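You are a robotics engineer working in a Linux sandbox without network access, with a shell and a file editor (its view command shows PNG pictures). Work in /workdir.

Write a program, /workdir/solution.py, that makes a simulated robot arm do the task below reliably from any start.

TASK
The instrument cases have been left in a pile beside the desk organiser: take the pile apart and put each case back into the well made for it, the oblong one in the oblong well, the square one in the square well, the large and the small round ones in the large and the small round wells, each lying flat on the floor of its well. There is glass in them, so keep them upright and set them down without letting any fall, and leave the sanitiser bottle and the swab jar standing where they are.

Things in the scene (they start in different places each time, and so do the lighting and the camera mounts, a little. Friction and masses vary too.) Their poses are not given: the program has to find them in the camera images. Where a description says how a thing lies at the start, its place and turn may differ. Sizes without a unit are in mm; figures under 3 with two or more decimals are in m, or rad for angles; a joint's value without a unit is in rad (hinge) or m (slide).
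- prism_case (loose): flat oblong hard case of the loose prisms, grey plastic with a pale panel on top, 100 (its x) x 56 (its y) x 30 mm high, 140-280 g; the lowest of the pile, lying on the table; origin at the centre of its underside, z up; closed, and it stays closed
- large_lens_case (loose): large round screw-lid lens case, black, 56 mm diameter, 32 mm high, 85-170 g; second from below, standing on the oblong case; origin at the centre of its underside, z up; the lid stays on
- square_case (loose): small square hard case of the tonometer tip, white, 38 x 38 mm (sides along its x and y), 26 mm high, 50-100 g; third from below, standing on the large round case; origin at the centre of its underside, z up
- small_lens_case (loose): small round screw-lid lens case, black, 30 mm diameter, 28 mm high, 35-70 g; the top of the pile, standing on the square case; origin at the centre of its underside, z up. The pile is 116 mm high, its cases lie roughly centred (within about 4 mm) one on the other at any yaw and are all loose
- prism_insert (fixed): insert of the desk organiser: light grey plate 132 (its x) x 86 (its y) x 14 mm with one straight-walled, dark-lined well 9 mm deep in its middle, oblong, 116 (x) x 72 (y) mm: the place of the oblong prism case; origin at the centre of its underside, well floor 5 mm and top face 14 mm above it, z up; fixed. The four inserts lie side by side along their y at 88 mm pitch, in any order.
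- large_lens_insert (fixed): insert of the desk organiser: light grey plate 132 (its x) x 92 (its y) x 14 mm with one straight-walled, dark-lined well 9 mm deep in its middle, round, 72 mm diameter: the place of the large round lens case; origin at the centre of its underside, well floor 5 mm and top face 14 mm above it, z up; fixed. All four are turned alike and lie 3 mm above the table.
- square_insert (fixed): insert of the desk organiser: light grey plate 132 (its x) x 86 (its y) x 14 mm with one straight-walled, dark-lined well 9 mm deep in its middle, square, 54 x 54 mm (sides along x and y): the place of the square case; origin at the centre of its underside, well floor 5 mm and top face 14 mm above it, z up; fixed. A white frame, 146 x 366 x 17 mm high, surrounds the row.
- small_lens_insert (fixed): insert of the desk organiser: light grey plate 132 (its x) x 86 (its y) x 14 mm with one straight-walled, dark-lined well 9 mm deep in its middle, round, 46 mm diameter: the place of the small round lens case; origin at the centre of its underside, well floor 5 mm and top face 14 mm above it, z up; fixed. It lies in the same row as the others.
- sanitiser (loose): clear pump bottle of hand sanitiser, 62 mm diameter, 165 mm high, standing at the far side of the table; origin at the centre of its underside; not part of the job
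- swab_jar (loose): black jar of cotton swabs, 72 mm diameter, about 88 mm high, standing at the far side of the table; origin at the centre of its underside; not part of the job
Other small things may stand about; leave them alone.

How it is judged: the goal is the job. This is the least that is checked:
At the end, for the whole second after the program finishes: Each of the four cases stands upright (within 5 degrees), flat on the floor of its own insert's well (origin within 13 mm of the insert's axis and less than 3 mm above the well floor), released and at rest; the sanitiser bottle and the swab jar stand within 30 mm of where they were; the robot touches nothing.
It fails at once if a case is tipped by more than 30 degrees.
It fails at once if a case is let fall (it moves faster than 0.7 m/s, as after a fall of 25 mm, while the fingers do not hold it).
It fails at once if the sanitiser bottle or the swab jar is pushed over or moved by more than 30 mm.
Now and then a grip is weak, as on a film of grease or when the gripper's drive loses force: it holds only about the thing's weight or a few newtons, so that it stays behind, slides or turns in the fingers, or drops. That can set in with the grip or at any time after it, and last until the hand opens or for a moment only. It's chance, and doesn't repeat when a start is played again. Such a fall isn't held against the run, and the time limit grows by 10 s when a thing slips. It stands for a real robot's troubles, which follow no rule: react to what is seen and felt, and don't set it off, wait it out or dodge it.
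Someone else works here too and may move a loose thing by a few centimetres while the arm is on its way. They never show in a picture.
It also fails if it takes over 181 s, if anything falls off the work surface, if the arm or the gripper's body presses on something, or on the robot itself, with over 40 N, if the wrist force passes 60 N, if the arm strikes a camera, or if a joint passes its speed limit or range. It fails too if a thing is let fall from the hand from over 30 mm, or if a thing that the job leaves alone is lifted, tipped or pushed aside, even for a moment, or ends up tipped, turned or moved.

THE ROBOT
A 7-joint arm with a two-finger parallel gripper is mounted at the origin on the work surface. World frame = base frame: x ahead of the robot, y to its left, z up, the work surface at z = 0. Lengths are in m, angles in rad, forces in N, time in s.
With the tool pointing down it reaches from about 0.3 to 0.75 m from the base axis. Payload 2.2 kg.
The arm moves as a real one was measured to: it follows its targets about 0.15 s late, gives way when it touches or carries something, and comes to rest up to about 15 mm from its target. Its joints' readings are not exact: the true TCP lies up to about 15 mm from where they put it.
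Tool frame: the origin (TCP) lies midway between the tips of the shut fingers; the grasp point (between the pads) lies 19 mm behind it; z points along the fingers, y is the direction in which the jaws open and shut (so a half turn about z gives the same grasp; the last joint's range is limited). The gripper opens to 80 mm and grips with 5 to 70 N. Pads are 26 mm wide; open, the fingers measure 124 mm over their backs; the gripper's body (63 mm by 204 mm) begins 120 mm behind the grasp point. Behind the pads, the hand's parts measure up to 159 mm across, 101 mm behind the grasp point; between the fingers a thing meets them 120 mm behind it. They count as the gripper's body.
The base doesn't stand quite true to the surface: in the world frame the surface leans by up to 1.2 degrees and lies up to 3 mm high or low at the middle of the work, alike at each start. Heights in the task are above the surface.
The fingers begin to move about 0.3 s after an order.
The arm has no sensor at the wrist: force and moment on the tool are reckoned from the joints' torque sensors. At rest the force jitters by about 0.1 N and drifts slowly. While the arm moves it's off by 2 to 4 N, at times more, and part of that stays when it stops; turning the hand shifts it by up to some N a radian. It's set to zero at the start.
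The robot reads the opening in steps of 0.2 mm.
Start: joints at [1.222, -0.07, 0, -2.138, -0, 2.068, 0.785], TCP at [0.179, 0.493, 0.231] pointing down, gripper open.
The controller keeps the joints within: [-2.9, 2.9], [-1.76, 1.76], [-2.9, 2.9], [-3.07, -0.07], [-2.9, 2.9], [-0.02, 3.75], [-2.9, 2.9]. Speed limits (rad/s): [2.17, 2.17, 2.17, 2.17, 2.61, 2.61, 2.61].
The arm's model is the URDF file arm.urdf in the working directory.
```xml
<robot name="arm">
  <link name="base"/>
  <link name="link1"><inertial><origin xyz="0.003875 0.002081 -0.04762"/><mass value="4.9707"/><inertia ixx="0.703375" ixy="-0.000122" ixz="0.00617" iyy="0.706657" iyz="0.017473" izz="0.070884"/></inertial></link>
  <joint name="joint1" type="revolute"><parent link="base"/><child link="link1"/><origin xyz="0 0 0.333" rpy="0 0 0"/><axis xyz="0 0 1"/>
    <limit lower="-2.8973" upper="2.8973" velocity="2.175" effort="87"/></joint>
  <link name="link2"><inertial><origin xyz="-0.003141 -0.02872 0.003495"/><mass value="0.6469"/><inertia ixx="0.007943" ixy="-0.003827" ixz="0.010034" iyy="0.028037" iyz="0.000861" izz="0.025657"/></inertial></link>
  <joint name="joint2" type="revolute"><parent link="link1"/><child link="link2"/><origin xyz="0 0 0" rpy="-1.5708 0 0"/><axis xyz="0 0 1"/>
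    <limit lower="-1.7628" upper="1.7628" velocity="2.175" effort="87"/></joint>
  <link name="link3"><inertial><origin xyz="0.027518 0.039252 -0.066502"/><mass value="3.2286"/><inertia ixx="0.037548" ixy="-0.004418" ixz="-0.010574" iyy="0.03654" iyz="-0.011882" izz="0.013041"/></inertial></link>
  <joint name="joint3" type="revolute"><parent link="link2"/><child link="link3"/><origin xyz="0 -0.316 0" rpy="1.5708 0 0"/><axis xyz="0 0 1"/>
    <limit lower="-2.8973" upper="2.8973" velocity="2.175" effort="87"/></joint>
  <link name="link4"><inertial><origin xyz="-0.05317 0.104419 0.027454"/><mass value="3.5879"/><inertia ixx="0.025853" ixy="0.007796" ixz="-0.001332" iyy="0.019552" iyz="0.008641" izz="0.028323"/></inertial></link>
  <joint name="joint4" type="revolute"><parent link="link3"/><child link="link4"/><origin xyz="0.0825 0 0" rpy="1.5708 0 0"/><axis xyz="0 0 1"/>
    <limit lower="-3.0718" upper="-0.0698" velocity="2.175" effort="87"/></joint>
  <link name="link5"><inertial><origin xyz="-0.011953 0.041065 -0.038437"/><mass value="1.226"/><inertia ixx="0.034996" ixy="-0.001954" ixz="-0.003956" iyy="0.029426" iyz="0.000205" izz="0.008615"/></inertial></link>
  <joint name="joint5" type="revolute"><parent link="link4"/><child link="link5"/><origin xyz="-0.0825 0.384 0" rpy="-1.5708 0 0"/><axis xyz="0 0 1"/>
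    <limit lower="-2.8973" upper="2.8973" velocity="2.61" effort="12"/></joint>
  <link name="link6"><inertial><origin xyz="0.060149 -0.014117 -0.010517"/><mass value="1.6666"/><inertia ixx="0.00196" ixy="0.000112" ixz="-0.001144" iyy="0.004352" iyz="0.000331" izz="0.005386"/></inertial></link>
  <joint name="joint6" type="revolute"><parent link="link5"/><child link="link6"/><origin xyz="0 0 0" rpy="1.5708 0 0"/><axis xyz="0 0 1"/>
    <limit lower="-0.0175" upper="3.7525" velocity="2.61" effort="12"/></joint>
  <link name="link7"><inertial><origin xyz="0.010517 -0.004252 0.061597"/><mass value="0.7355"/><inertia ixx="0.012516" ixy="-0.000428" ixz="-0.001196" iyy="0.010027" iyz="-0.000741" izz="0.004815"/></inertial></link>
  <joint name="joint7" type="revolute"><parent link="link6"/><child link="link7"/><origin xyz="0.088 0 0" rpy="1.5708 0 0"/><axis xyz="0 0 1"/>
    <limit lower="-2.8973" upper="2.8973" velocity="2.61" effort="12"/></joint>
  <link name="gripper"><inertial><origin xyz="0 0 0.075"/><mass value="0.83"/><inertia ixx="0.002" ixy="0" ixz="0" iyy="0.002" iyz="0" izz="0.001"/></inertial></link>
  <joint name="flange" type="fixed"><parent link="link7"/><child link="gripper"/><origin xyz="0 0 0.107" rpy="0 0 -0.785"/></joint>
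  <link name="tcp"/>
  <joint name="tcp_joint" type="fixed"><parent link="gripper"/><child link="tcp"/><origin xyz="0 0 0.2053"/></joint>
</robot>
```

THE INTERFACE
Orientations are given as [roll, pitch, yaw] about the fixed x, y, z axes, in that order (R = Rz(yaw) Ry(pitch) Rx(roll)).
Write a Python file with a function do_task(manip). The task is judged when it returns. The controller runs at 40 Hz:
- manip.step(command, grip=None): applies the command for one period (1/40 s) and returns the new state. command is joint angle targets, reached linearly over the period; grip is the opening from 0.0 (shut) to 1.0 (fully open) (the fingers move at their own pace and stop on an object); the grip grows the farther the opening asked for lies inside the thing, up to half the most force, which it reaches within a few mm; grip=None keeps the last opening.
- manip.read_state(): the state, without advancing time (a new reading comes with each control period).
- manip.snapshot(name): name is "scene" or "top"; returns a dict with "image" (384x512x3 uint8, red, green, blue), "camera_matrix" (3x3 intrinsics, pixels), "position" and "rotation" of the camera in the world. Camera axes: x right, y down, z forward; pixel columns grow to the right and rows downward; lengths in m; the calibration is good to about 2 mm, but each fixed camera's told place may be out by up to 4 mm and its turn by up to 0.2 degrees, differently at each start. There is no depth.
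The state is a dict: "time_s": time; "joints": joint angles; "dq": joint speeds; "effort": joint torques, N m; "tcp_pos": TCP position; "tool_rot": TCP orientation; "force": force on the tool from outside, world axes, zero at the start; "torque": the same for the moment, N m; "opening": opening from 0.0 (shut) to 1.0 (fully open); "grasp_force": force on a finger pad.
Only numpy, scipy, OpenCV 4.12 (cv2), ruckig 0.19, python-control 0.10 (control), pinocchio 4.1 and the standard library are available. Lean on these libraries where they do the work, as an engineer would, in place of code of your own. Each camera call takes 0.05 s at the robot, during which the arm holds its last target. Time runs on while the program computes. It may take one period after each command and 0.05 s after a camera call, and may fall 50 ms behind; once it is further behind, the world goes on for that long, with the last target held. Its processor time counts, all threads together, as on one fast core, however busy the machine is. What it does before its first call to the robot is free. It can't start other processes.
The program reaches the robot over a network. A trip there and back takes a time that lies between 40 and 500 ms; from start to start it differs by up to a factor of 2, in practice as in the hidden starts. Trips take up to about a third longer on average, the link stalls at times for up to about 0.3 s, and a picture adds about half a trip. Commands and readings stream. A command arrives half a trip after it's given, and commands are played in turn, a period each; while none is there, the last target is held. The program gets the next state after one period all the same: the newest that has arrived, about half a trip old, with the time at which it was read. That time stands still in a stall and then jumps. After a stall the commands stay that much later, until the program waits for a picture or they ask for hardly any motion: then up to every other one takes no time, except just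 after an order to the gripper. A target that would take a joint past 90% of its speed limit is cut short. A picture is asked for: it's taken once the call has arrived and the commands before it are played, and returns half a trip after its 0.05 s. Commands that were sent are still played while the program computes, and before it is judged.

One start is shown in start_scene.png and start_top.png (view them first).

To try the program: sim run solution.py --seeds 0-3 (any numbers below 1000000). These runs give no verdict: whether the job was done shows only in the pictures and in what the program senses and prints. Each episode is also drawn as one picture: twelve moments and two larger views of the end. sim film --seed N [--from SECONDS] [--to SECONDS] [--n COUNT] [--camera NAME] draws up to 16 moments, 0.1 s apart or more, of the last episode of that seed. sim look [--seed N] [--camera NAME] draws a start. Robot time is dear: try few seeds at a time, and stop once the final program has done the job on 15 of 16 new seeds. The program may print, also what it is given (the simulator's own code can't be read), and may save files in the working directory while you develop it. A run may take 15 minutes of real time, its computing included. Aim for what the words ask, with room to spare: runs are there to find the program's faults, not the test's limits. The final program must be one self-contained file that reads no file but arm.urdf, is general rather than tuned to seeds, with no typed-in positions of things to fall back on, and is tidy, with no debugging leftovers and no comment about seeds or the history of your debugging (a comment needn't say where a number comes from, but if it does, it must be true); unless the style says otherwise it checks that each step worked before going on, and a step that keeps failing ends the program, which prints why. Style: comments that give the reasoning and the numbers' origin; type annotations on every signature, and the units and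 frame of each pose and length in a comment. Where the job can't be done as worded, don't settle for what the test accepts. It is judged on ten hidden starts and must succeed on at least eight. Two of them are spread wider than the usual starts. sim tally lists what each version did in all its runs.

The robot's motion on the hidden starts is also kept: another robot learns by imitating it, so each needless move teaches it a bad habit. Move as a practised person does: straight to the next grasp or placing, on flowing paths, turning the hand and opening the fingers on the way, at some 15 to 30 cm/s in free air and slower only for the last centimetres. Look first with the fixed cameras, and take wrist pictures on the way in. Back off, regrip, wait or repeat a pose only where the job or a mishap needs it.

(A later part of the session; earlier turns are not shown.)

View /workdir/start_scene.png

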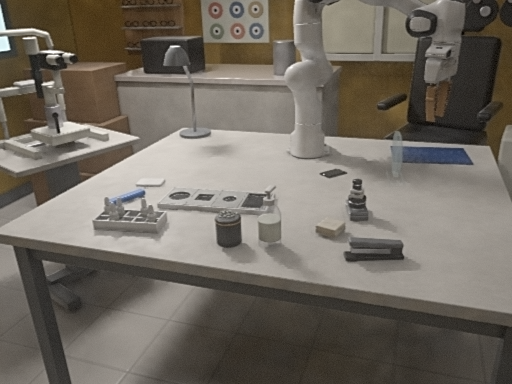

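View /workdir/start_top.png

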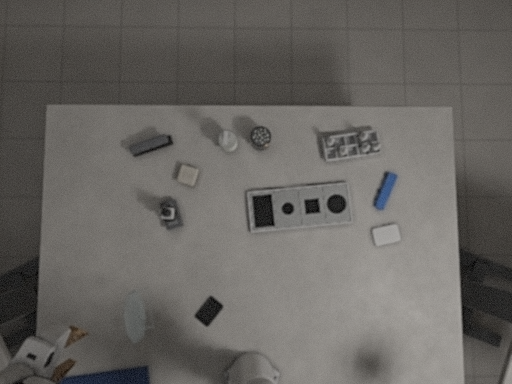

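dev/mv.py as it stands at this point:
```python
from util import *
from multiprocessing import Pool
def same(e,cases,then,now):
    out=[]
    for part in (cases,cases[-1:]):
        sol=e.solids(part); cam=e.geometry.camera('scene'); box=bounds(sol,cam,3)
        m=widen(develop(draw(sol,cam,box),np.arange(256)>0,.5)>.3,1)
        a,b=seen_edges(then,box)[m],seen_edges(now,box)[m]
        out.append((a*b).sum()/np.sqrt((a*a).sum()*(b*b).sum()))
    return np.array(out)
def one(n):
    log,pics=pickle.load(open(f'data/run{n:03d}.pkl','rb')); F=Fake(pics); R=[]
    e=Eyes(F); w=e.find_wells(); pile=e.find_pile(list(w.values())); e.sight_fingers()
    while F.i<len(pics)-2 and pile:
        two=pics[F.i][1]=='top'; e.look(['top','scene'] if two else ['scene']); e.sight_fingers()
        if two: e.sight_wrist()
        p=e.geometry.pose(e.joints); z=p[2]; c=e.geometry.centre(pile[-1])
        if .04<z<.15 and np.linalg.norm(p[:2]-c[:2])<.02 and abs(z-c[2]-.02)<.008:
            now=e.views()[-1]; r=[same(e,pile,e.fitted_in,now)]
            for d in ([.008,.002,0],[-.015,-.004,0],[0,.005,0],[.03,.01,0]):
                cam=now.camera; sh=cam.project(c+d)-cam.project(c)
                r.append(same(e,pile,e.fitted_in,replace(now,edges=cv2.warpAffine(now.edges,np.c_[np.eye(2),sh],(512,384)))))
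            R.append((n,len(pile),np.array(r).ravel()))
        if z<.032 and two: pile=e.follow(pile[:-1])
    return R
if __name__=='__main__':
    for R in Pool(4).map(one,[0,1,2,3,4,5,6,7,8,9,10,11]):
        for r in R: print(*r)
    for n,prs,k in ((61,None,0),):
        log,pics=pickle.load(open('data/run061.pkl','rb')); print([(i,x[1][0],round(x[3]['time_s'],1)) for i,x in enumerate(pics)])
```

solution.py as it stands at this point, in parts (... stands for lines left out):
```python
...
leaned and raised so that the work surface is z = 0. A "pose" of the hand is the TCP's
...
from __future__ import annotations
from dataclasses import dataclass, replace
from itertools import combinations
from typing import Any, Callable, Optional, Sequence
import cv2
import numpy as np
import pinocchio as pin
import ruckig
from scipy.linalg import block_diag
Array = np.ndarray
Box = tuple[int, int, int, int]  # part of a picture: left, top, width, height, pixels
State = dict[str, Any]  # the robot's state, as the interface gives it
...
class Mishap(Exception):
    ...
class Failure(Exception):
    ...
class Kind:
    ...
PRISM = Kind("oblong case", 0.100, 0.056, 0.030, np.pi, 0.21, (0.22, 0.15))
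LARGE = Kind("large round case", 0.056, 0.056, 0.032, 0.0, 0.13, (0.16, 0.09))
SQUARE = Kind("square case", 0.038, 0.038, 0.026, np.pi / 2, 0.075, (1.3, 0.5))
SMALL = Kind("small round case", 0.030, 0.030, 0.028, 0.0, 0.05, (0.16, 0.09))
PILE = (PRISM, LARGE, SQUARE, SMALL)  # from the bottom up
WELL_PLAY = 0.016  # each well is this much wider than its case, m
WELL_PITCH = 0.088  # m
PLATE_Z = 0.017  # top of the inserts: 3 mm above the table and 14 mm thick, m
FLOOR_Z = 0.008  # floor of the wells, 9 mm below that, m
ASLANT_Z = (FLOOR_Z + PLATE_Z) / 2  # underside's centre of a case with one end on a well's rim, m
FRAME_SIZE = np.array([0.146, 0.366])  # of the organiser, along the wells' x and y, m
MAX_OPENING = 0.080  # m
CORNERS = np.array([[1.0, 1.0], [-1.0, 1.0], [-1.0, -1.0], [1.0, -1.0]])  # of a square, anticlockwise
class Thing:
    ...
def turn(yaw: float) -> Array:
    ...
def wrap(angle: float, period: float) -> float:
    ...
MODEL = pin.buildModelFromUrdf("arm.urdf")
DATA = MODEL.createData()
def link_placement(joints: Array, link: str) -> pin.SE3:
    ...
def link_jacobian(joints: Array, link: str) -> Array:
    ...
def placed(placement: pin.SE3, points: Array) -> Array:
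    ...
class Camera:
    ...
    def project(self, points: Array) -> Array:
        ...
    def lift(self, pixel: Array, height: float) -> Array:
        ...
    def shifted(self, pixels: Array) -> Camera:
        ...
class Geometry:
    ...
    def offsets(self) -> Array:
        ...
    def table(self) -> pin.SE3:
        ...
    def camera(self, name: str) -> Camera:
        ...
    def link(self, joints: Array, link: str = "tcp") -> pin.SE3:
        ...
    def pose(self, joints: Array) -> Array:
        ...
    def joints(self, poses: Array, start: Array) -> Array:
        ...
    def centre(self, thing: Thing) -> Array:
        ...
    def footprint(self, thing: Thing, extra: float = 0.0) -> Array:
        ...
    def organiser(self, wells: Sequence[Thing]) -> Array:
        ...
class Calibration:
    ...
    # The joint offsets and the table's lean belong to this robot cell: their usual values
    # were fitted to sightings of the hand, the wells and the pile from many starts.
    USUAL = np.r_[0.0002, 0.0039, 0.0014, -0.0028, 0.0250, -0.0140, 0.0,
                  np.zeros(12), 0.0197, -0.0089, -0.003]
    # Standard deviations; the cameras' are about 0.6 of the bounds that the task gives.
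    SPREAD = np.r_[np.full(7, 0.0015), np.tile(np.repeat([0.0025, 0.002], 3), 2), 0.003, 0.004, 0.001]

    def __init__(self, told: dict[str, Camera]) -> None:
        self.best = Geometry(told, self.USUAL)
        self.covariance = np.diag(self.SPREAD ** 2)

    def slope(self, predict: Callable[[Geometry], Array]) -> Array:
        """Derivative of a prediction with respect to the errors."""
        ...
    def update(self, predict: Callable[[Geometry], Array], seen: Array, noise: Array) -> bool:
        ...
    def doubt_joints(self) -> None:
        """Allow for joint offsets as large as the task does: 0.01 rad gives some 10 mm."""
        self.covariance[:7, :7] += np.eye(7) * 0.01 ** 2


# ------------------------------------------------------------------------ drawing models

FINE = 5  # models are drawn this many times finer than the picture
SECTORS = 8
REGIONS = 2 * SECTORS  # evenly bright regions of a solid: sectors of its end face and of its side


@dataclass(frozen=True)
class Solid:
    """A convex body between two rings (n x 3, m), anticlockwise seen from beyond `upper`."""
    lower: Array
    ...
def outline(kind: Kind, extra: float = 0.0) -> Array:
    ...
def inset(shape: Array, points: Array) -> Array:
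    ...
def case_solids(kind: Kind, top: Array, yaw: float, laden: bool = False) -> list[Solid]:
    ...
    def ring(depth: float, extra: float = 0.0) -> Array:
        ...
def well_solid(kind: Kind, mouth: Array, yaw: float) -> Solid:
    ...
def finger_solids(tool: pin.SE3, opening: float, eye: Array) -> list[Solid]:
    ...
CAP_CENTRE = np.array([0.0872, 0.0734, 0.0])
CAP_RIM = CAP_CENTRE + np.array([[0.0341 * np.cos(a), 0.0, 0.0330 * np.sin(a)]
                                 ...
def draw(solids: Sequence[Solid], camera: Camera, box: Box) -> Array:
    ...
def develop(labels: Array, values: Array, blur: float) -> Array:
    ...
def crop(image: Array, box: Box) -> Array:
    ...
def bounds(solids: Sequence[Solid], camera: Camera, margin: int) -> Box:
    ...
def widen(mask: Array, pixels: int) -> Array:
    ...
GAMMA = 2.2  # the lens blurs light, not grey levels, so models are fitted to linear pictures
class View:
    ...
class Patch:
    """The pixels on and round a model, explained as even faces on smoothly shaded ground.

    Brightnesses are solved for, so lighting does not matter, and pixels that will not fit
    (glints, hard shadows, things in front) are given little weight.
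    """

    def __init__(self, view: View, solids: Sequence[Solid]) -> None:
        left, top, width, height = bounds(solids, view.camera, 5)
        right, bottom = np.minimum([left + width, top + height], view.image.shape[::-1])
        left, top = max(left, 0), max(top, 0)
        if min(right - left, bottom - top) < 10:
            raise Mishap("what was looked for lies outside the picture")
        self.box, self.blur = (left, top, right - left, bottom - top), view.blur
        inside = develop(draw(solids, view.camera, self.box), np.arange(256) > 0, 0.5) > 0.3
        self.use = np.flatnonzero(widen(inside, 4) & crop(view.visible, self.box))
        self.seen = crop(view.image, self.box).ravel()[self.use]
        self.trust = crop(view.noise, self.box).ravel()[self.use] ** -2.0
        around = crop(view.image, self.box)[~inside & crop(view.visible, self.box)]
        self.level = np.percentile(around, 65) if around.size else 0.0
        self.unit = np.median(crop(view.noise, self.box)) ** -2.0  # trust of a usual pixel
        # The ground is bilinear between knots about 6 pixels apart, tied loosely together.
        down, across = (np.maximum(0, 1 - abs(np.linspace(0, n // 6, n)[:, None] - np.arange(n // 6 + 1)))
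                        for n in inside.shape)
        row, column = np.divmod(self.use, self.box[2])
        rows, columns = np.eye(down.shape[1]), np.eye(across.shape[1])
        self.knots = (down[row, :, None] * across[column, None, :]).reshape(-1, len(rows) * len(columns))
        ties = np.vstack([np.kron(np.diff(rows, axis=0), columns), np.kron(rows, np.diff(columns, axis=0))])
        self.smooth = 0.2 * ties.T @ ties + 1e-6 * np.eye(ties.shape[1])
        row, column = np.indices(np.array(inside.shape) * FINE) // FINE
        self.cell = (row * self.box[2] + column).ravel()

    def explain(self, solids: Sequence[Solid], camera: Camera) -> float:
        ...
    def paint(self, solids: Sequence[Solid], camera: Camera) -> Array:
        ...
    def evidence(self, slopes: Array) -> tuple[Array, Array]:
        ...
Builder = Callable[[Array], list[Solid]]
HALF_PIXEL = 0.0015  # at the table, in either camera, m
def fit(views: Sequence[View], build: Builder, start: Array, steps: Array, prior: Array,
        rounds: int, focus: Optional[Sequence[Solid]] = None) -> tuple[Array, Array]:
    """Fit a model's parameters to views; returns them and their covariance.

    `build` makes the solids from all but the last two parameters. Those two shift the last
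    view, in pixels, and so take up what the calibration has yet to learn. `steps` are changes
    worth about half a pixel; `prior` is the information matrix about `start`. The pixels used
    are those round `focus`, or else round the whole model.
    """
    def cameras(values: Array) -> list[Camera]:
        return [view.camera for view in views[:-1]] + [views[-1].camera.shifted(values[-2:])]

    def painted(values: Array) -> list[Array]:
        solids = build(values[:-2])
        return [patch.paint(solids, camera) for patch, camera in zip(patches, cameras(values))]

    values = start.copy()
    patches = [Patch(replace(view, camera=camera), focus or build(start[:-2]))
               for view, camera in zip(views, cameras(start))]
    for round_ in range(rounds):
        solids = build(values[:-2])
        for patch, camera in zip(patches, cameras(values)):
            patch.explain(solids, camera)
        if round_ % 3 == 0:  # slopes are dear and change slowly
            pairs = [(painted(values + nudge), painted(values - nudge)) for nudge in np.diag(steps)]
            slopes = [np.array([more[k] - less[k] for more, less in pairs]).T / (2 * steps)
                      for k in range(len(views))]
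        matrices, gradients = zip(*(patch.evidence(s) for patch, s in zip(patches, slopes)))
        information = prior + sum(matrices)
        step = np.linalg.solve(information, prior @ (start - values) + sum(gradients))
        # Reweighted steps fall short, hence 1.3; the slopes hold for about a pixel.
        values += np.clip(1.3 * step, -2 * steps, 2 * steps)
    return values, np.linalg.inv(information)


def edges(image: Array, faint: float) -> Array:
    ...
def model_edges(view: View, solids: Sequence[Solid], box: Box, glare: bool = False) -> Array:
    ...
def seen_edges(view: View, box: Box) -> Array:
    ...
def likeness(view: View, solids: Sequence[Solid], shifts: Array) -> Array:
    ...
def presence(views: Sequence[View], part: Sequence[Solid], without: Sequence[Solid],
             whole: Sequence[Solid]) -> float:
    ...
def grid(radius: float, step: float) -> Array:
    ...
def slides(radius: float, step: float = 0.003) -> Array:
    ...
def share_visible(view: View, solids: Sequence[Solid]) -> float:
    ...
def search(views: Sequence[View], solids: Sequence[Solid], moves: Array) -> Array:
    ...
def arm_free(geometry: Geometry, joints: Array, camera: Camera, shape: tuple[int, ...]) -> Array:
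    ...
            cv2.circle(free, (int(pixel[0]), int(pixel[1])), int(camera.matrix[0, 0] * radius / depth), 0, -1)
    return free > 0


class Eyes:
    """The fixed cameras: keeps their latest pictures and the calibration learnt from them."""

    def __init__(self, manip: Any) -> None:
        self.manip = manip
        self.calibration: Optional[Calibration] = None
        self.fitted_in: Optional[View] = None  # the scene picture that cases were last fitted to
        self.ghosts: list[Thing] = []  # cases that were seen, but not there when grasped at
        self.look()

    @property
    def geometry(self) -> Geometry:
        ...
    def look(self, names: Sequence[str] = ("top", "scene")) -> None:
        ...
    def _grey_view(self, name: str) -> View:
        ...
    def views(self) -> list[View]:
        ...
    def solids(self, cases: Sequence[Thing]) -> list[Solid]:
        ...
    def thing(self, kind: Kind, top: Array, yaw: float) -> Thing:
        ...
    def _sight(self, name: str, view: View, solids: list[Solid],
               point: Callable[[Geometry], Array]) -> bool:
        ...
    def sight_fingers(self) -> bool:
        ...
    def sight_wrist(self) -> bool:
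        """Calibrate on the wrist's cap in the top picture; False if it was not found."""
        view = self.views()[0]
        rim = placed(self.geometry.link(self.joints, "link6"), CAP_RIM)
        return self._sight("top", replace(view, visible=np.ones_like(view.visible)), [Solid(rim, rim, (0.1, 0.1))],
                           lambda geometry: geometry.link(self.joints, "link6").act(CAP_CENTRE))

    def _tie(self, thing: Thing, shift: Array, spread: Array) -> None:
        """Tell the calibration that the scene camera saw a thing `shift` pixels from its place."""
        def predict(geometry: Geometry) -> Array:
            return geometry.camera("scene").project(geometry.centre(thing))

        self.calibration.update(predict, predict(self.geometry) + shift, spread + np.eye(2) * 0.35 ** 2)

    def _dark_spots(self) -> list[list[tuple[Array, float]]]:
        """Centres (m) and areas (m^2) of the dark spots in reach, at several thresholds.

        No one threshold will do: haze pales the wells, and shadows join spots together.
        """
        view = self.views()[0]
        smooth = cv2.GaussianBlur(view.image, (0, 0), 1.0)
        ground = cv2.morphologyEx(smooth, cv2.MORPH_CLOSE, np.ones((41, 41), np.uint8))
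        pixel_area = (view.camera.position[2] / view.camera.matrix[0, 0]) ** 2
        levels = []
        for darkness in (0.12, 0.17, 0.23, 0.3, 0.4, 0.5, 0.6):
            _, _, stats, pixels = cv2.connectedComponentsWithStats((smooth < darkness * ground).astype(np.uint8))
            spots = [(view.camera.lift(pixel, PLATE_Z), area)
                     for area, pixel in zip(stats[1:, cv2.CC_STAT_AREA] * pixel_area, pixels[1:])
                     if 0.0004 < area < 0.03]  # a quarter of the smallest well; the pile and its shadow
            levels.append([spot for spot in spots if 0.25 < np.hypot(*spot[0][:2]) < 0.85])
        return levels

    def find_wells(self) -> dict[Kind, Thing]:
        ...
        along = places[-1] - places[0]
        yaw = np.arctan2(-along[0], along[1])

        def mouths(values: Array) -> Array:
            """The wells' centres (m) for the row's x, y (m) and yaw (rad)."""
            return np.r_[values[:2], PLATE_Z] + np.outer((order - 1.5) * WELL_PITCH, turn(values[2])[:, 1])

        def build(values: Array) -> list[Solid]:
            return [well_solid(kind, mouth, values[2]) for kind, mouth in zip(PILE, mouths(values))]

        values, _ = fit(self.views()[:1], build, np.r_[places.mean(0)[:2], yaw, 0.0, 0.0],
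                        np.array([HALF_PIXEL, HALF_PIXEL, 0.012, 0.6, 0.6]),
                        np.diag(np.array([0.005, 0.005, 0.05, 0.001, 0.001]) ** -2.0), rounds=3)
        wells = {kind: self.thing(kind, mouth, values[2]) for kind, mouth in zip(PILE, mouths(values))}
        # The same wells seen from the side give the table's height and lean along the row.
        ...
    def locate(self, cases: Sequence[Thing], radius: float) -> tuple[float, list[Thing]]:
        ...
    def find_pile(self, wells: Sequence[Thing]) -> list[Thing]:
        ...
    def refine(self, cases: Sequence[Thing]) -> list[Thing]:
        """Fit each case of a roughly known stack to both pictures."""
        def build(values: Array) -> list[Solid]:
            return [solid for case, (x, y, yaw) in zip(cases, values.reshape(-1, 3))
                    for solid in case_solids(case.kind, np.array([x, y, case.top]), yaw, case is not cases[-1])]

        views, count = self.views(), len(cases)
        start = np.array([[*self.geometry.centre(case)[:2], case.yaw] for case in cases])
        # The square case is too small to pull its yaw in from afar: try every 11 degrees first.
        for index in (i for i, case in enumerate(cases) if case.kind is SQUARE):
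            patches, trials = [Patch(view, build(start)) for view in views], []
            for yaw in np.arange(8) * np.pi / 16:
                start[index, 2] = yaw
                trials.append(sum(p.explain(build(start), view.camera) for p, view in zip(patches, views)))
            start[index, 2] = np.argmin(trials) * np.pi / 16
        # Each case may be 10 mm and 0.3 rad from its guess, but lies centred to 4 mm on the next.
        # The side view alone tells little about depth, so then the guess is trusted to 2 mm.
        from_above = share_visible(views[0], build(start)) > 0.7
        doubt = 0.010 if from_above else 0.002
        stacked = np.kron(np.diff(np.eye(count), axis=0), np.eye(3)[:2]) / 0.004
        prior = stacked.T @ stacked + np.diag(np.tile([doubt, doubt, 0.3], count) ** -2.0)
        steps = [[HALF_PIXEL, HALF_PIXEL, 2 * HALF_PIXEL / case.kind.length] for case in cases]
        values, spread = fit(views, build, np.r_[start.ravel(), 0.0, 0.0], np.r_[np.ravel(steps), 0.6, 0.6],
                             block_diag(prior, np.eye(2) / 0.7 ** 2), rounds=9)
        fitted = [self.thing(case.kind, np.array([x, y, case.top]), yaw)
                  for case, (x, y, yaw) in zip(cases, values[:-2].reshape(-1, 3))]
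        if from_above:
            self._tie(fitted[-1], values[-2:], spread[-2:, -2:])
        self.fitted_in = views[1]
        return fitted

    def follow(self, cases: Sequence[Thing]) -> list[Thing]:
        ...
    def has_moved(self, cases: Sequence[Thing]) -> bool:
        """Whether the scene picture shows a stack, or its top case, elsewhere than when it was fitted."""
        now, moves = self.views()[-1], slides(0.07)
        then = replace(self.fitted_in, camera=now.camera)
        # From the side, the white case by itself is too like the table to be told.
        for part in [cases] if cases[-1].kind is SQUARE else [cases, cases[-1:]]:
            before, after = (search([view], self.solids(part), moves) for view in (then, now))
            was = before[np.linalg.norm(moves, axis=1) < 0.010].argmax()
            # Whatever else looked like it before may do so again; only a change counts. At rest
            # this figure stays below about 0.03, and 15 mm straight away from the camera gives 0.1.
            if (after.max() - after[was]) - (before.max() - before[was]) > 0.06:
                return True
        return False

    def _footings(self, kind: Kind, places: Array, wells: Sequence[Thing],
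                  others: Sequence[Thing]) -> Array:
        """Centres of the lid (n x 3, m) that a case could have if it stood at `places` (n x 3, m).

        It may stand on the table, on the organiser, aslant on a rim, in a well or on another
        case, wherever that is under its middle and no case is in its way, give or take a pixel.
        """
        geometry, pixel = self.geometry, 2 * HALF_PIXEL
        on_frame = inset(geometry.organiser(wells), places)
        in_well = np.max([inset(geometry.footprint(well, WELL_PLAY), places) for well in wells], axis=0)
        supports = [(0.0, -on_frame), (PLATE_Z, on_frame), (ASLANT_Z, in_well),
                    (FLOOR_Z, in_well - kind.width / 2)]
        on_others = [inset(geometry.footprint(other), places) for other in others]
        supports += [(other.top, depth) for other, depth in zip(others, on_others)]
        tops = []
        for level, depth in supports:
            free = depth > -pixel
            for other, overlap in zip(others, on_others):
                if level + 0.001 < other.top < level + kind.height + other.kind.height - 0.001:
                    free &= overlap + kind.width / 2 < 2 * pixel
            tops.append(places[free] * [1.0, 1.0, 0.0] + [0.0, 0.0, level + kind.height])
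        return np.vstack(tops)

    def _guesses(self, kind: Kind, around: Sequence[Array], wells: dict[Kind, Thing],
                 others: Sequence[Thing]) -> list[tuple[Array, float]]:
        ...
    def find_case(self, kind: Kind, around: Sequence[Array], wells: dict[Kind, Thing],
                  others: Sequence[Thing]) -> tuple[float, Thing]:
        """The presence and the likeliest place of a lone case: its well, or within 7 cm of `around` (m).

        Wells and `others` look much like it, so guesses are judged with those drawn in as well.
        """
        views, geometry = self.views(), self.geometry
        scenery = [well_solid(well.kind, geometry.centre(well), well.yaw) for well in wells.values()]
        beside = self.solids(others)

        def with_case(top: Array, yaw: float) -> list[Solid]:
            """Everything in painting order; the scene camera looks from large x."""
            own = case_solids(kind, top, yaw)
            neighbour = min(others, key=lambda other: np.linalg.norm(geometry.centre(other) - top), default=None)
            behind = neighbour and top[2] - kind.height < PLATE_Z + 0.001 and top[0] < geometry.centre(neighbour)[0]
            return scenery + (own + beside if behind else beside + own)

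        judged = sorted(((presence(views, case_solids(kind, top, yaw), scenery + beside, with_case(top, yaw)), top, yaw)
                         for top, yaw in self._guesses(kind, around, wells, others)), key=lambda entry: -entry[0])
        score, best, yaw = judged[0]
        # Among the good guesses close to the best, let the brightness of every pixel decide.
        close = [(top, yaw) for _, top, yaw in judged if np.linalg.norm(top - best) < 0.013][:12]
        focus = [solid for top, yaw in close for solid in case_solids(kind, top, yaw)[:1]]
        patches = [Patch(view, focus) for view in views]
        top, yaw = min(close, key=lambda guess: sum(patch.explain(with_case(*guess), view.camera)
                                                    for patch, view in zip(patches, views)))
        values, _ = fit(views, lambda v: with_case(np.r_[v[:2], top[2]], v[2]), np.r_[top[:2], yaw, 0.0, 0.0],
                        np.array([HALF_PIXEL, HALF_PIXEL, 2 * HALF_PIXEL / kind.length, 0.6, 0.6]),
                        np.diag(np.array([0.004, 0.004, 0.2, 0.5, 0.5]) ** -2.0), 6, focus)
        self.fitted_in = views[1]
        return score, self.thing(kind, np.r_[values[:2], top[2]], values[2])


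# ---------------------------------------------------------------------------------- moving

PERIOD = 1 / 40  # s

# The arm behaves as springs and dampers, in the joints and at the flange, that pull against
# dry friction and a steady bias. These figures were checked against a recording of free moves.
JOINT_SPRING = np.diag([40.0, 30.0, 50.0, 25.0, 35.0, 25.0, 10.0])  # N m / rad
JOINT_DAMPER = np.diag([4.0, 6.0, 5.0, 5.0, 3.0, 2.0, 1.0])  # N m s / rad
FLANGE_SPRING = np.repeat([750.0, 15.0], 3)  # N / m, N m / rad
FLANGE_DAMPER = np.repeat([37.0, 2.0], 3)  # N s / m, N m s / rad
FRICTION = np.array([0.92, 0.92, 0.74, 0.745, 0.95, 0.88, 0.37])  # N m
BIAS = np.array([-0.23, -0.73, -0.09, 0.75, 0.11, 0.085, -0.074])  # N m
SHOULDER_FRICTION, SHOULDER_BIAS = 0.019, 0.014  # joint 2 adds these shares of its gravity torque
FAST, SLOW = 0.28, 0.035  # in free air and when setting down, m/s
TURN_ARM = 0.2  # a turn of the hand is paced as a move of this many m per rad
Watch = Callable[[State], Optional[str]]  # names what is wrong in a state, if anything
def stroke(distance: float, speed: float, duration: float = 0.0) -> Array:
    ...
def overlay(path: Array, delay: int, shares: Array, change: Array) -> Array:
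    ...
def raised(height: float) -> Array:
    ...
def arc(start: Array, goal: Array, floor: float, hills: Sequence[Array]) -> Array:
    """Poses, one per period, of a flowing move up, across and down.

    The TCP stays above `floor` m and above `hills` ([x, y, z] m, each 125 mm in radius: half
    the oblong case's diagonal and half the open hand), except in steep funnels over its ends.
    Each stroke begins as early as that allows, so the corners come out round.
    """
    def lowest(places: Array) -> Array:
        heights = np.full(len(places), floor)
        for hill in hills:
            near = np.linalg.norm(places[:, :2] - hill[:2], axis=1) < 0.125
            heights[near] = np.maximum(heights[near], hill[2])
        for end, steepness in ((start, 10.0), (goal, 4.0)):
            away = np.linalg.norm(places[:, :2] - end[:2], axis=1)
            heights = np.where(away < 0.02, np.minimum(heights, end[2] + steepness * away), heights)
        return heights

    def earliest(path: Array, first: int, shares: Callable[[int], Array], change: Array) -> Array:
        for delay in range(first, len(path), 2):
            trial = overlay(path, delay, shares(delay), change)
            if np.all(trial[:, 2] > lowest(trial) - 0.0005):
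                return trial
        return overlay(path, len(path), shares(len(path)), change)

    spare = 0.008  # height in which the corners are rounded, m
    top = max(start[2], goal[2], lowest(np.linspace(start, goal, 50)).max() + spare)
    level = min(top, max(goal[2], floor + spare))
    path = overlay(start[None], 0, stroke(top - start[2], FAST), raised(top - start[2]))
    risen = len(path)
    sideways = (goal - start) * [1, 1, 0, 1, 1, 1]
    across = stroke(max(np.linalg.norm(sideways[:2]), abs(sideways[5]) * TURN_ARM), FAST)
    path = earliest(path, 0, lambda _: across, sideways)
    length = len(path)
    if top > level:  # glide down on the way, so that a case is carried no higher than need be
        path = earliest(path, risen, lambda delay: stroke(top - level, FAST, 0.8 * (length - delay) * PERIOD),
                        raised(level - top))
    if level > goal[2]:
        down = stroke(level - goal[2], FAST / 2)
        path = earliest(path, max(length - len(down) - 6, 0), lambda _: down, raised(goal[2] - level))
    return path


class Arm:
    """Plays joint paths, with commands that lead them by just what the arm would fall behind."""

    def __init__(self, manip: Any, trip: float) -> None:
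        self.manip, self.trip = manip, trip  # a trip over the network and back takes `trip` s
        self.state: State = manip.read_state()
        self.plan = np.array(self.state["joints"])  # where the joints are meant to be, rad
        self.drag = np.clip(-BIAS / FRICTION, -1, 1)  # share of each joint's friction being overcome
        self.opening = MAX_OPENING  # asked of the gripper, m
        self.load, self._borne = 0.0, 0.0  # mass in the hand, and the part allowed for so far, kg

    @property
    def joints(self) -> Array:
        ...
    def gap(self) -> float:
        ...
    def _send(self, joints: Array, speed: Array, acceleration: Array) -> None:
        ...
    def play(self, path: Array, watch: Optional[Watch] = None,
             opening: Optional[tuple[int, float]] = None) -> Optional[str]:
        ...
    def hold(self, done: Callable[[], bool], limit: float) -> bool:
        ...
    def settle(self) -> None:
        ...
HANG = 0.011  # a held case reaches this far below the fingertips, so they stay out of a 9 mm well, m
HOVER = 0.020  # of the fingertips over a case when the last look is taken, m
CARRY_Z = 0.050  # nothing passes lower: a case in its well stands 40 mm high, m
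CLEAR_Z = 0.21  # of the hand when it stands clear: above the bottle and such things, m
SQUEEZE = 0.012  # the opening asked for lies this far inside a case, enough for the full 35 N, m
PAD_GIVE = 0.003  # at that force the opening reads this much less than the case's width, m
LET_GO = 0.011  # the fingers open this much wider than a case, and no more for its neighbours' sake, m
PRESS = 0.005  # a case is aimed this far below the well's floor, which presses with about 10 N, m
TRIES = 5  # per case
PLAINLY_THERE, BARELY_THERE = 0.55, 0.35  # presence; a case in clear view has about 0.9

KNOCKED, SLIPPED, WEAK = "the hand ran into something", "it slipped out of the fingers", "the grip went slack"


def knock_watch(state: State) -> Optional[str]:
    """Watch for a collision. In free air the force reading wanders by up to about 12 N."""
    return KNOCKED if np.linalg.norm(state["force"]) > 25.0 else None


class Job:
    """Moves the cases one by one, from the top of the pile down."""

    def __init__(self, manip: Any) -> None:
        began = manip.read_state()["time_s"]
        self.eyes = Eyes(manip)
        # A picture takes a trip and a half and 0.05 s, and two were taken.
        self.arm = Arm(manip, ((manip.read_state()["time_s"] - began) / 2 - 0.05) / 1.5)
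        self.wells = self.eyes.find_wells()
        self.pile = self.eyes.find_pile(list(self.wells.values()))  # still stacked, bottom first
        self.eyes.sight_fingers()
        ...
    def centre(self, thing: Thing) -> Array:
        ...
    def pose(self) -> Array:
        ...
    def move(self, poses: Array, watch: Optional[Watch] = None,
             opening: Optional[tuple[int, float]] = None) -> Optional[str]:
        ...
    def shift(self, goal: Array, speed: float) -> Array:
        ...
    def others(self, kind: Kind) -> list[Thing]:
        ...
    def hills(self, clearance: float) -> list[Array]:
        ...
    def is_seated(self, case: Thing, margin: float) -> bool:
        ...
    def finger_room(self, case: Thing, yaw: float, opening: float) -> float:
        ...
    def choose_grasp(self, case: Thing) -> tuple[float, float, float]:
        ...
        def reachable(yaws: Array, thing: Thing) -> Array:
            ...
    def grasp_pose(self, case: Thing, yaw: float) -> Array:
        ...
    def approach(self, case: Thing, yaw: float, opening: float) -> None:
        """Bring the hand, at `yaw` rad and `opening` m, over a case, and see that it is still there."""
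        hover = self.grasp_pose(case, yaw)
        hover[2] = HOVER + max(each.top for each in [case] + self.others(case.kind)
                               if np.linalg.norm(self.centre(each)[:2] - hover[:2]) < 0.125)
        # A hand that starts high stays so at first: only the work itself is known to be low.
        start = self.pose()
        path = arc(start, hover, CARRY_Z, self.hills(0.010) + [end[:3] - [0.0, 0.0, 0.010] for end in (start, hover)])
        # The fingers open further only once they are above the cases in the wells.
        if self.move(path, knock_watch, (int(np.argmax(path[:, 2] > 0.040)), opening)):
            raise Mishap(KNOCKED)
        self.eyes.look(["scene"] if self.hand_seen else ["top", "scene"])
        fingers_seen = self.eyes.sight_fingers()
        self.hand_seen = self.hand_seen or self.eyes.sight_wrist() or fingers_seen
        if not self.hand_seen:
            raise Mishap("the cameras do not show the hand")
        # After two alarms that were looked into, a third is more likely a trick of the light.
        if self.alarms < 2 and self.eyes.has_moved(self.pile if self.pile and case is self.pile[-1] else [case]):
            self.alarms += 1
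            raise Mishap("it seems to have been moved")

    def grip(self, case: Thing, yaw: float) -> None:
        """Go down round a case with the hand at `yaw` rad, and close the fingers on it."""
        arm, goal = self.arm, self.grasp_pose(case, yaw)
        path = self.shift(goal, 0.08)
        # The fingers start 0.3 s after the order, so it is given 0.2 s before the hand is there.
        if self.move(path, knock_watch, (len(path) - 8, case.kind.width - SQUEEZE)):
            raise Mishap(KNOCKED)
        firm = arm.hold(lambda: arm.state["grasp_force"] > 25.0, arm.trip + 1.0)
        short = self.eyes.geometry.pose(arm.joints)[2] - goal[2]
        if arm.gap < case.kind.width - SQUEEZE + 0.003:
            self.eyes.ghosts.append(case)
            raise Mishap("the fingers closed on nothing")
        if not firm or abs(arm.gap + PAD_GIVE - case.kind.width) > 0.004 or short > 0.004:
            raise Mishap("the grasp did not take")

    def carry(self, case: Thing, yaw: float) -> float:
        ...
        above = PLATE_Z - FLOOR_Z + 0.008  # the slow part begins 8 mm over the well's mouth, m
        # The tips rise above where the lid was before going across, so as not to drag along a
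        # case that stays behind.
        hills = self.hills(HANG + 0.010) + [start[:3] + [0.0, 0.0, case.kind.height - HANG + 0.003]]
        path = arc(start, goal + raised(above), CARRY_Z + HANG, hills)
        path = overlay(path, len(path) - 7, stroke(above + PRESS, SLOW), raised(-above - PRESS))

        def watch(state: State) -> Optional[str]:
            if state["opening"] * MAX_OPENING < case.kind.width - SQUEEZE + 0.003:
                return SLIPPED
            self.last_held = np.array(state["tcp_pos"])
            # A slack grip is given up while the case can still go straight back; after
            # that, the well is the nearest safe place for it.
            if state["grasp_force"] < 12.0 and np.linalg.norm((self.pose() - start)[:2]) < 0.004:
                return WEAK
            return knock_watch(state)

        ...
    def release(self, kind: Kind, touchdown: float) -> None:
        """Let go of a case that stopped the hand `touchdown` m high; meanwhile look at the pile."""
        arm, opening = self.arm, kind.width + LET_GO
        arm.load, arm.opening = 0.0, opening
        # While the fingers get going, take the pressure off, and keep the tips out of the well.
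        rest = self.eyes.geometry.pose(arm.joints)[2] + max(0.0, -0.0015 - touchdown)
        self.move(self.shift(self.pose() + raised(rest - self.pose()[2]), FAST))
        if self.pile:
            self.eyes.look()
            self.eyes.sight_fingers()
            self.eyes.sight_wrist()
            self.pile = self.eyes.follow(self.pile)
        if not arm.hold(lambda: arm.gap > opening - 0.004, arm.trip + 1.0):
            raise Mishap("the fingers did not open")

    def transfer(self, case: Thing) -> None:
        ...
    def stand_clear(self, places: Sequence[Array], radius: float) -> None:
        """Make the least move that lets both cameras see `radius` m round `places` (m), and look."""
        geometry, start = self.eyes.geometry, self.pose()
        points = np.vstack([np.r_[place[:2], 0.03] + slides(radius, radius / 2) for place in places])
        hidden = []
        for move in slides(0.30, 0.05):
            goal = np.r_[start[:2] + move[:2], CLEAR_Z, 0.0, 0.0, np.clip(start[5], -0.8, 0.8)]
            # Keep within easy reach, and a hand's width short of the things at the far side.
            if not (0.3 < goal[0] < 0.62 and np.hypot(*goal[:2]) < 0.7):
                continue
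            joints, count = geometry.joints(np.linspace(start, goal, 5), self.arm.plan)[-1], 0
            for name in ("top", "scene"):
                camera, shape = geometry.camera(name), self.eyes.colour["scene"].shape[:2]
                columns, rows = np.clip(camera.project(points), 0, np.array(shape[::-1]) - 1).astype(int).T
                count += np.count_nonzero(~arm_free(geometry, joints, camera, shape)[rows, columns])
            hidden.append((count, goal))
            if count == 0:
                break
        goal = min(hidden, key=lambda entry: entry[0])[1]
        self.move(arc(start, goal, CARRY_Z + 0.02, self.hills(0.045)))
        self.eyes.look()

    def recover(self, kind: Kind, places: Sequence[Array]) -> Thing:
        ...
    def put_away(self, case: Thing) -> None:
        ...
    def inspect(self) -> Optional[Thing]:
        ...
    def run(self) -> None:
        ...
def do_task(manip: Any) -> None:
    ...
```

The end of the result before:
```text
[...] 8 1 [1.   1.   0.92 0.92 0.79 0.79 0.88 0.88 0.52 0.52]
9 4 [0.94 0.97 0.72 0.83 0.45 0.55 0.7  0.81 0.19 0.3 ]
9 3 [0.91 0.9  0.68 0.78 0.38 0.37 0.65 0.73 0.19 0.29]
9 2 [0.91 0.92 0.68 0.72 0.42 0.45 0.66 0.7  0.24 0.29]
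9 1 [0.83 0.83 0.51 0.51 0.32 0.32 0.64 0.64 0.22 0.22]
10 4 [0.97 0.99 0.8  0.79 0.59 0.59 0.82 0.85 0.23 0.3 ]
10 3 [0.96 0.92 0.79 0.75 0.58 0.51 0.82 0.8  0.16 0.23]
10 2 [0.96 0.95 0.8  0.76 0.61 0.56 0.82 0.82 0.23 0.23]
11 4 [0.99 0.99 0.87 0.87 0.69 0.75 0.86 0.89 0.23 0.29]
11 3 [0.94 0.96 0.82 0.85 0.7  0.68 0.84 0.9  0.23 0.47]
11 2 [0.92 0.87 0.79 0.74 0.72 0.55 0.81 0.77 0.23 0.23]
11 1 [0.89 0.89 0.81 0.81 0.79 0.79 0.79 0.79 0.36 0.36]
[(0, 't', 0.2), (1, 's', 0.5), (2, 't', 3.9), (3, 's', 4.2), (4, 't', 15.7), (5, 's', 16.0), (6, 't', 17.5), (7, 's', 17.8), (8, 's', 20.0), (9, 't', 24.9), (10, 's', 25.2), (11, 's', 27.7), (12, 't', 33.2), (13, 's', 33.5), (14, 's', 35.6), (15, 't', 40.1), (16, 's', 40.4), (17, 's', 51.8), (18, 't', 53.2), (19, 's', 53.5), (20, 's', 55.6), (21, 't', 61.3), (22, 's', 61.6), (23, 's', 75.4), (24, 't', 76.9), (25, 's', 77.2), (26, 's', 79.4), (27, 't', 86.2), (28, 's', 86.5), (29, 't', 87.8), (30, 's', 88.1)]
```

```bash
cd /workdir && python - <<'P'
s=open('solution.py').read()
a=s.index('        now, moves = self.views()[-1], slides(0.07)\n        then'); b=s.index('    def _footings')
s=s[:a]+'''        now, reach = self.views()[-1], 6  # pixels; after a longer move the match is poor anyway
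        for part in (self.solids(cases), self.solids(cases[-1:])):
            box = bounds(part, now.camera, 3)
            inside = widen(silhouette(part, now.camera, box), 1)[..., None]
            before, after = (seen_edges(view, box) * inside for view in (self.fitted_in, now))
            scores = cv2.matchTemplate(seen_edges(now, bounds(part, now.camera, 3 + reach)), before, cv2.TM_CCORR)
            scores /= np.linalg.norm(before) * np.linalg.norm(after) + 1e-9
            # In recordings, a stack at rest matched its earlier picture by over 0.8, even in the
            # hand's shadow, and by about 0.5 at most when the picture was shifted by 3 cm.
            if scores[reach, reach] < max(0.6, scores.max() - 0.05):
                return True
        return False

'''+s[b:]
def rep(a,b):
    global s
    assert s.count(a)==1,(a,s.count(a))
    s=s.replace(a,b)
rep("inside = develop(draw(solids, view.camera, self.box), np.arange(256) > 0, 0.5) > 0.3","inside = silhouette(solids, view.camera, self.box)")
rep('''def crop(''','''def silhouette(solids: Sequence[Solid], camera: Camera, box: Box) -> Array:
    """Mask of the pixels in `box` that some solids cover."""
    return develop(draw(solids, camera, box), np.arange(256) > 0, 0.5) > 0.3


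def crop(''')
open('solution.py','w').write(s)
s=open('dev/mv.py').read()
a=s.index('def same'); b=s.index('def one')
s=s[:a]+'''def same(e,cases,then,now):
    keep=e.grey['scene'],e.fitted_in; e.grey['scene']=now; e.fitted_in=then; r=e.has_moved(cases); e.grey['scene'],e.fitted_in=keep; return int(r)
def pair(n,i,j,k):
    log,pics=pickle.load(open(f'data/run{n:03d}.pkl','rb')); F=Fake(pics); e=Eyes(F); w=e.find_wells(); pile=e.find_pile(list(w.values()))[:k]
    F.i=i-1; e.look(); pile=e.follow(pile); F.i=j; e.look(['scene']); print(n,i,j,e.has_moved(pile))
'''+s[b:s.index("    for n,prs")]+'''
    print('moved'); [pair(*a) for a in ((61,1,5,4),(61,16,17,2),(61,22,23,1),(63,14,18,2),(62,8,9,1))]
    print('rest'); [pair(*a) for a in ((61,7,8,4),(61,13,14,3),(61,19,20,2),(61,25,26,1),(63,17,18,2),(63,20,21,2),(63,5,6,4),(63,26,27,1))]
'''
open('dev/mv.py','w').write(s)
P
OMP_NUM_THREADS=1 python dev/mv.py | awk '/\[/{c[$3$4$5$6$7]++;next}{print}END{for(k in c)print k,c[k]}'
```

```text
moved
61 1 5 True
61 16 17 True
61 22 23 True
63 14 18 True
62 8 9 True
rest
61 7 8 False
61 13 14 False
61 19 20 False
61 25 26 False
63 17 18 False
63 20 21 False
63 5 6 False
63 26 27 False
[01111] 46
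```

```bash
cd /workdir && python - <<'P'
s=open('solution.py').read()
def rep(a,b):
    global s
    assert s.count(a)==1,(a,s.count(a))
    s=s.replace(a,b)
rep('''        for part in (self.solids(cases), self.solids(cases[-1:])):
''','''        clear = self.fitted_in.visible[..., None]
        then, now = (replace(view, edges=view.edges * clear) for view in (self.fitted_in, now))
        for part in (self.solids(cases), self.solids(cases[-1:])):
''')
rep("for view in (self.fitted_in, now))\n            scores","for view in (then, now))\n            scores")
rep('''# dry friction and a steady bias. These figures were checked against a recording of free moves.
''','''# dry friction and a steady bias. The springs and dampers are usual ones for such an arm, and
# agree with a recording of free moves; friction and bias were fitted to recorded moves.
''')
open('solution.py','w').write(s)
import ast
t=ast.parse(s)
for n in ast.walk(t):
    if isinstance(n,ast.FunctionDef):
        if n.returns is None or any(a.annotation is None and a.arg!='self' for a in n.args.args): print('unannotated',n.name)
        if not ast.get_docstring(n): print('nodoc',n.name,n.lineno)
import re,collections
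names=collections.Counter(re.findall(r'\w+',s))
for n in ast.walk(t):
    if isinstance(n,(ast.FunctionDef,ast.ClassDef)) and names[n.name]<2: print('unused',n.name)
    if isinstance(n,ast.Name) and isinstance(n.ctx,ast.Store) and names[n.id]<2: print('unused',n.id)
for i,l in enumerate(s.split('\n'),1):
    if len(l)>110: print(i,len(l),l)
P
OMP_NUM_THREADS=1 python dev/mv.py | awk '/\[/{c[$3$4$5$6$7]++;next}{printf "%s; ",$0}END{for(k in c)print k,c[k]}'
```

```text
nodoc __init__ 217
nodoc __init__ 406
nodoc cameras 487
nodoc painted 490
nodoc __init__ 614
nodoc lowest 980
nodoc earliest 990
nodoc __init__ 1018
nodoc __init__ 1111
nodoc predict 701
nodoc build 749
nodoc build 794
nodoc watch 1262
unused do_task
339 112             rim, middle, span = np.vstack([upper, upper[:1]]), upper.sum(0) // len(upper), len(upper) // SECTORS
687 117         view = View(orange, edges(orange, 1.0), np.full(orange.shape, 1.5), np.ones(orange.shape, bool), camera, 1.0)
696 115         return self._sight("top", replace(view, visible=np.ones_like(view.visible)), [Solid(rim, rim, (0.1, 0.1))],
717 113             _, _, stats, pixels = cv2.connectedComponentsWithStats((smooth < darkness * ground).astype(np.uint8))
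726 113         wanted = np.array([cv2.contourArea(outline(kind, WELL_PLAY)[:, :2].astype(np.float32)) for kind in PILE])
737 113                 misfit = np.abs(centres - places).max() / 0.010 + 2 * np.abs(np.log(areas[order] / wanted)).max()
796 112                     for solid in case_solids(case.kind, np.array([x, y, case.top]), yaw, case is not cases[-1])]
840 114             scores = cv2.matchTemplate(seen_edges(now, bounds(part, now.camera, 3 + reach)), before, cv2.TM_CCORR)
908 113             neighbour = min(others, key=lambda other: np.linalg.norm(geometry.centre(other) - top), default=None)
909 116             behind = neighbour and top[2] - kind.height < PLATE_Z + 0.001 and top[0] < geometry.centre(neighbour)[0]
912 120         judged = sorted(((presence(views, case_solids(kind, top, yaw), scenery + beside, with_case(top, yaw)), top, yaw)
913 114                          for top, yaw in self._guesses(kind, around, wells, others)), key=lambda entry: -entry[0])
1084 114         self.hold(lambda: self.state["time_s"] >= due and np.abs(self.state["dq"]).max() < 0.012, self.trip + 1.0)
1199 113                 cost = dislike - 1000 * self.finger_room(case, take, opening) + abs(take) + 0.3 * abs(take - now)
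1217 118         path = arc(start, hover, CARRY_Z, self.hills(0.010) + [end[:3] - [0.0, 0.0, 0.010] for end in (start, hover)])
1227 113         if self.alarms < 2 and self.eyes.has_moved(self.pile if self.pile and case is self.pile[-1] else [case]):
1254 119         goal = np.r_[self.centre(self.wells[case.kind])[:2] - across * turn(yaw)[:2, 0], FLOOR_Z + hang, 0.0, 0.0, yaw]
moved; 61 1 5 True; 61 16 17 True; 61 22 23 True; 63 14 18 True; 62 8 9 True; rest; 61 7 8 False; 61 13 14 False; 61 19 20 False; 61 25 26 False; 63 17 18 False; 63 20 21 False; 63 5 6 False; 63 26 27 False; [01111] 46
```

```bash
cd /workdir && python - <<'P'
s=open('solution.py').read()
def rep(a,b):
    global s
    assert s.count(a)==1,(a,s.count(a))
    s=s.replace(a,b)
def doc(sig,text):
    ind=' '*(len(sig)-len(sig.lstrip())+4)
    rep(sig+'\n',sig+'\n'+ind+'"""'+text+'"""\n')
rep('''            rim, middle, span = np.vstack([upper, upper[:1]]), upper.sum(0) // len(upper), len(upper) // SECTORS
''','''            rim, middle = np.vstack([upper, upper[:1]]), upper.sum(0) // len(upper)
            span = len(upper) // SECTORS
''')
rep('''        view = View(orange, edges(orange, 1.0), np.full(orange.shape, 1.5), np.ones(orange.shape, bool), camera, 1.0)
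''','''        view = View(orange, edges(orange, 1.0), noise=np.full(orange.shape, 1.5),
                    visible=np.ones(orange.shape, bool), camera=camera, blur=1.0)
''')
rep('''        view = self.views()[0]
        rim = placed(''','''        view = self.views()[0]
        view = replace(view, visible=np.ones_like(view.visible))
        rim = placed(''')
rep('''self._sight("top", replace(view, visible=np.ones_like(view.visible)), [Solid''','''self._sight("top", view, [Solid''')
rep('''            _, _, stats, pixels = cv2.connectedComponentsWithStats((smooth < darkness * ground).astype(np.uint8))
''','''            dark = (smooth < darkness * ground).astype(np.uint8)
            _, _, stats, pixels = cv2.connectedComponentsWithStats(dark)
''')
rep('''.astype(np.float32)) for kind in PILE])
''','''.astype(np.float32))
                           for kind in PILE])
''')
rep('''                misfit = np.abs(centres - places).max() / 0.010 + 2 * np.abs(np.log(areas[order] / wanted)).max()
''','''                misfit = np.abs(centres - places).max() / 0.010
                misfit += 2 * np.abs(np.log(areas[order] / wanted)).max()
''')
rep('''np.array([x, y, case.top]), yaw, case is not cases[-1])]''','''np.array([x, y, case.top]), yaw,
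                                             laden=case is not cases[-1])]''')
rep('''            scores = cv2.matchTemplate(seen_edges(now, bounds(part, now.camera, 3 + reach)), before, cv2.TM_CCORR)
''','''            area = seen_edges(now, bounds(part, now.camera, 3 + reach))
            scores = cv2.matchTemplate(area, before, cv2.TM_CCORR)
''')
a=s.index('        def with_case('); b=s.index('        score, best, yaw = judged[0]')
s=s[:a]+'''        def with_case(top: Array, yaw: float) -> list[Solid]:
            """Everything in painting order, with the case's lid at `top` m and turned by `yaw` rad."""
            own, centres = case_solids(kind, top, yaw), [geometry.centre(other) for other in others]
            nearest = min(centres, key=lambda centre: np.linalg.norm(centre - top), default=top)
            # The scene camera looks from large x.
            behind = top[2] - kind.height < PLATE_Z + 0.001 and top[0] < nearest[0]
            return scenery + (own + beside if behind else beside + own)

        judged = [(presence(views, case_solids(kind, top, yaw), scenery + beside, with_case(top, yaw)), top, yaw)
                  for top, yaw in self._guesses(kind, around, wells, others)]
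        judged.sort(key=lambda entry: -entry[0])
'''+s[b:]
rep("        score, best, yaw = judged[0]","        score, best, _ = judged[0]")
rep('''np.abs(self.state["dq"]).max() < 0.012, self.trip + 1.0)''','''np.abs(self.state["dq"]).max() < 0.012,
                  self.trip + 1.0)''')
rep('''                cost = dislike - 1000 * self.finger_room(case, take, opening) + abs(take) + 0.3 * abs(take - now)
''','''                cost = dislike - 1000 * self.finger_room(case, take, opening)  # 1 mm weighs as 1 rad
                cost += abs(take) + 0.3 * abs(take - now)
''')
rep('''        path = arc(start, hover, CARRY_Z, self.hills(0.010) + [end[:3] - [0.0, 0.0, 0.010] for end in (start, hover)])
''','''        hills = self.hills(0.010) + [end[:3] - [0.0, 0.0, 0.010] for end in (start, hover)]
        path = arc(start, hover, CARRY_Z, hills)
''')
rep('''        # After two alarms''','''        stack = self.pile if self.pile and case is self.pile[-1] else [case]
        # After two alarms''')
rep("self.eyes.has_moved(self.pile if self.pile and case is self.pile[-1] else [case])","self.eyes.has_moved(stack)")
rep('''        goal = np.r_[self.centre(self.wells[case.kind])[:2] - across * turn(yaw)[:2, 0], FLOOR_Z + hang, 0.0, 0.0, yaw]
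''','''        place = self.centre(self.wells[case.kind]) - across * turn(yaw)[:, 0]
        goal = np.r_[place[:2], FLOOR_Z + hang, 0.0, 0.0, yaw]
''')
doc("    def __init__(self, told: dict[str, Camera]) -> None:","Start from the usual errors, with the cameras as they are told (base frame).")
doc("    def __init__(self, view: View, solids: Sequence[Solid]) -> None:","Choose the pixels of a view that lie on and round some solids.")
doc("    def cameras(values: Array) -> list[Camera]:","The views' cameras, the last one shifted.")
doc("    def painted(values: Array) -> list[Array]:","The patches as these parameters would make them look.")
rep('''    def __init__(self, manip: Any) -> None:
        self.manip = manip
''','''    def __init__(self, manip: Any) -> None:
        """Take the first pictures."""
        self.manip = manip
''')
rep('''    def __init__(self, manip: Any) -> None:
        began''','''    def __init__(self, manip: Any) -> None:
        """Find the wells, the pile and the hand before anything moves."""
        began''')
doc("    def lowest(places: Array) -> Array:","The least height (m) allowed to the TCP at each of some poses.")
doc("    def earliest(path: Array, first: int, shares: Callable[[int], Array], change: Array) -> Array:","The path with a stroke added at the first period, from `first` on, that keeps it high enough.")
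rep('''    def __init__(self, manip: Any, trip: float) -> None:
        self.manip, self.trip = manip, trip  # a trip over the network and back takes `trip` s
''','''    def __init__(self, manip: Any, trip: float) -> None:
        """Take over the arm at rest; a trip over the network and back takes `trip` s."""
        self.manip, self.trip = manip, trip
''')
doc("        def predict(geometry: Geometry) -> Array:","The thing's pixel in the scene picture.")
rep('''        def build(values: Array) -> list[Solid]:
            return [well''','''        def build(values: Array) -> list[Solid]:
            """The wells' model for the same values."""
            return [well''')
rep('''        def build(values: Array) -> list[Solid]:
            return [solid''','''        def build(values: Array) -> list[Solid]:
            """The stack's model for each case's x, y (m) and yaw (rad)."""
            return [solid''')
doc("        def watch(state: State) -> Optional[str]:","Watch the grip, and for a collision.")
rep('''SECTORS = 8
''','''SECTORS = 8  # a face is cut into this many parts, each with its own brightness
''')
rep('''            self.eyes.look()
            self.eyes.sight_fingers()''','''            self.eyes.look()
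            self.eyes.sight_fingers()''')
rep('''        if arm.gap < case.kind.width - SQUEEZE + 0.003:
''','''        if is_empty(arm.state, case.kind):
''')
rep('''            if state["opening"] * MAX_OPENING < case.kind.width - SQUEEZE + 0.003:
''','''            if is_empty(state, case.kind):
''')
rep('''def knock_watch(''','''def is_empty(state: State, kind: Kind) -> bool:
    """Whether fingers told to grip a case have come within 3 mm of the opening asked for."""
    return state["opening"] * MAX_OPENING < kind.width - SQUEEZE + 0.003


def knock_watch(''')
open('solution.py','w').write(s)
P
OMP_NUM_THREADS=1 python dev/lone.py | cut -c1-70 | head -8; sim run solution.py --seeds 100-103
```

```text
51 large rim sc 0.26 err [  8.2 -10.4] z 8 yaw 0.00 seated True absent
52 large rim sc 0.64 err [-0.5  2.8] z 12 yaw 0.00 seated False absent
50 large rim sc 0.92 err [-2.5  2.8] z 12 yaw 0.00 seated False absent
55 large rim sc 0.97 err [-0.3 -2.5] z 12 yaw 0.00 seated False absent
54 large table sc 0.98 err [ 0.2 -2.5] z 0 yaw 0.00 seated False absen
53 large table sc 1.03 err [2.2 0.3] z 0 yaw 0.00 seated False absent 
51 oblon rim sc 0.91 err [-19.4   1.6] z 8 yaw -0.04 seated False abse
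52 oblon rim sc 1.11 err [ 0.9 -0.4] z 12 yaw 0.02 seated False absent
seed 100: ran (41.68 s, 2.52 s of it while the program computed)
  peaks (forces smoothed over 0.04 s; joint_speed as a share of its limit): {'wrist_N': 10.45, 'joint_speed': 0.47}
  printed:
    All four cases are in their wells.
seed 101: ran (41.96 s, 2.35 s of it while the program computed)
  peaks (forces smoothed over 0.04 s; joint_speed as a share of its limit): {'wrist_N': 9.06, 'joint_speed': 0.41}
  printed:
    All four cases are in their wells.
seed 102: ran (37.87 s, 2.39 s of it while the program computed)
  peaks (forces smoothed over 0.04 s; joint_speed as a share of its limit): {'wrist_N': 10.17, 'joint_speed': 0.39}
  printed:
    All four cases are in their wells.
seed 103: ran (39.83 s, 2.96 s of it while the program computed)
  peaks (forces smoothed over 0.04 s; joint_speed as a share of its limit): {'wrist_N': 8.92, 'joint_speed': 0.5}
  printed:
    All four cases are in their wells.
seed 100 drawn, picture: /workdir/pics/film_53_100.png
seed 101 drawn, picture: /workdir/pics/film_53_101.png
seed 102 drawn, picture: /workdir/pics/film_53_102.png
seed 103 drawn, picture: /workdir/pics/film_53_103.png
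4 run
```

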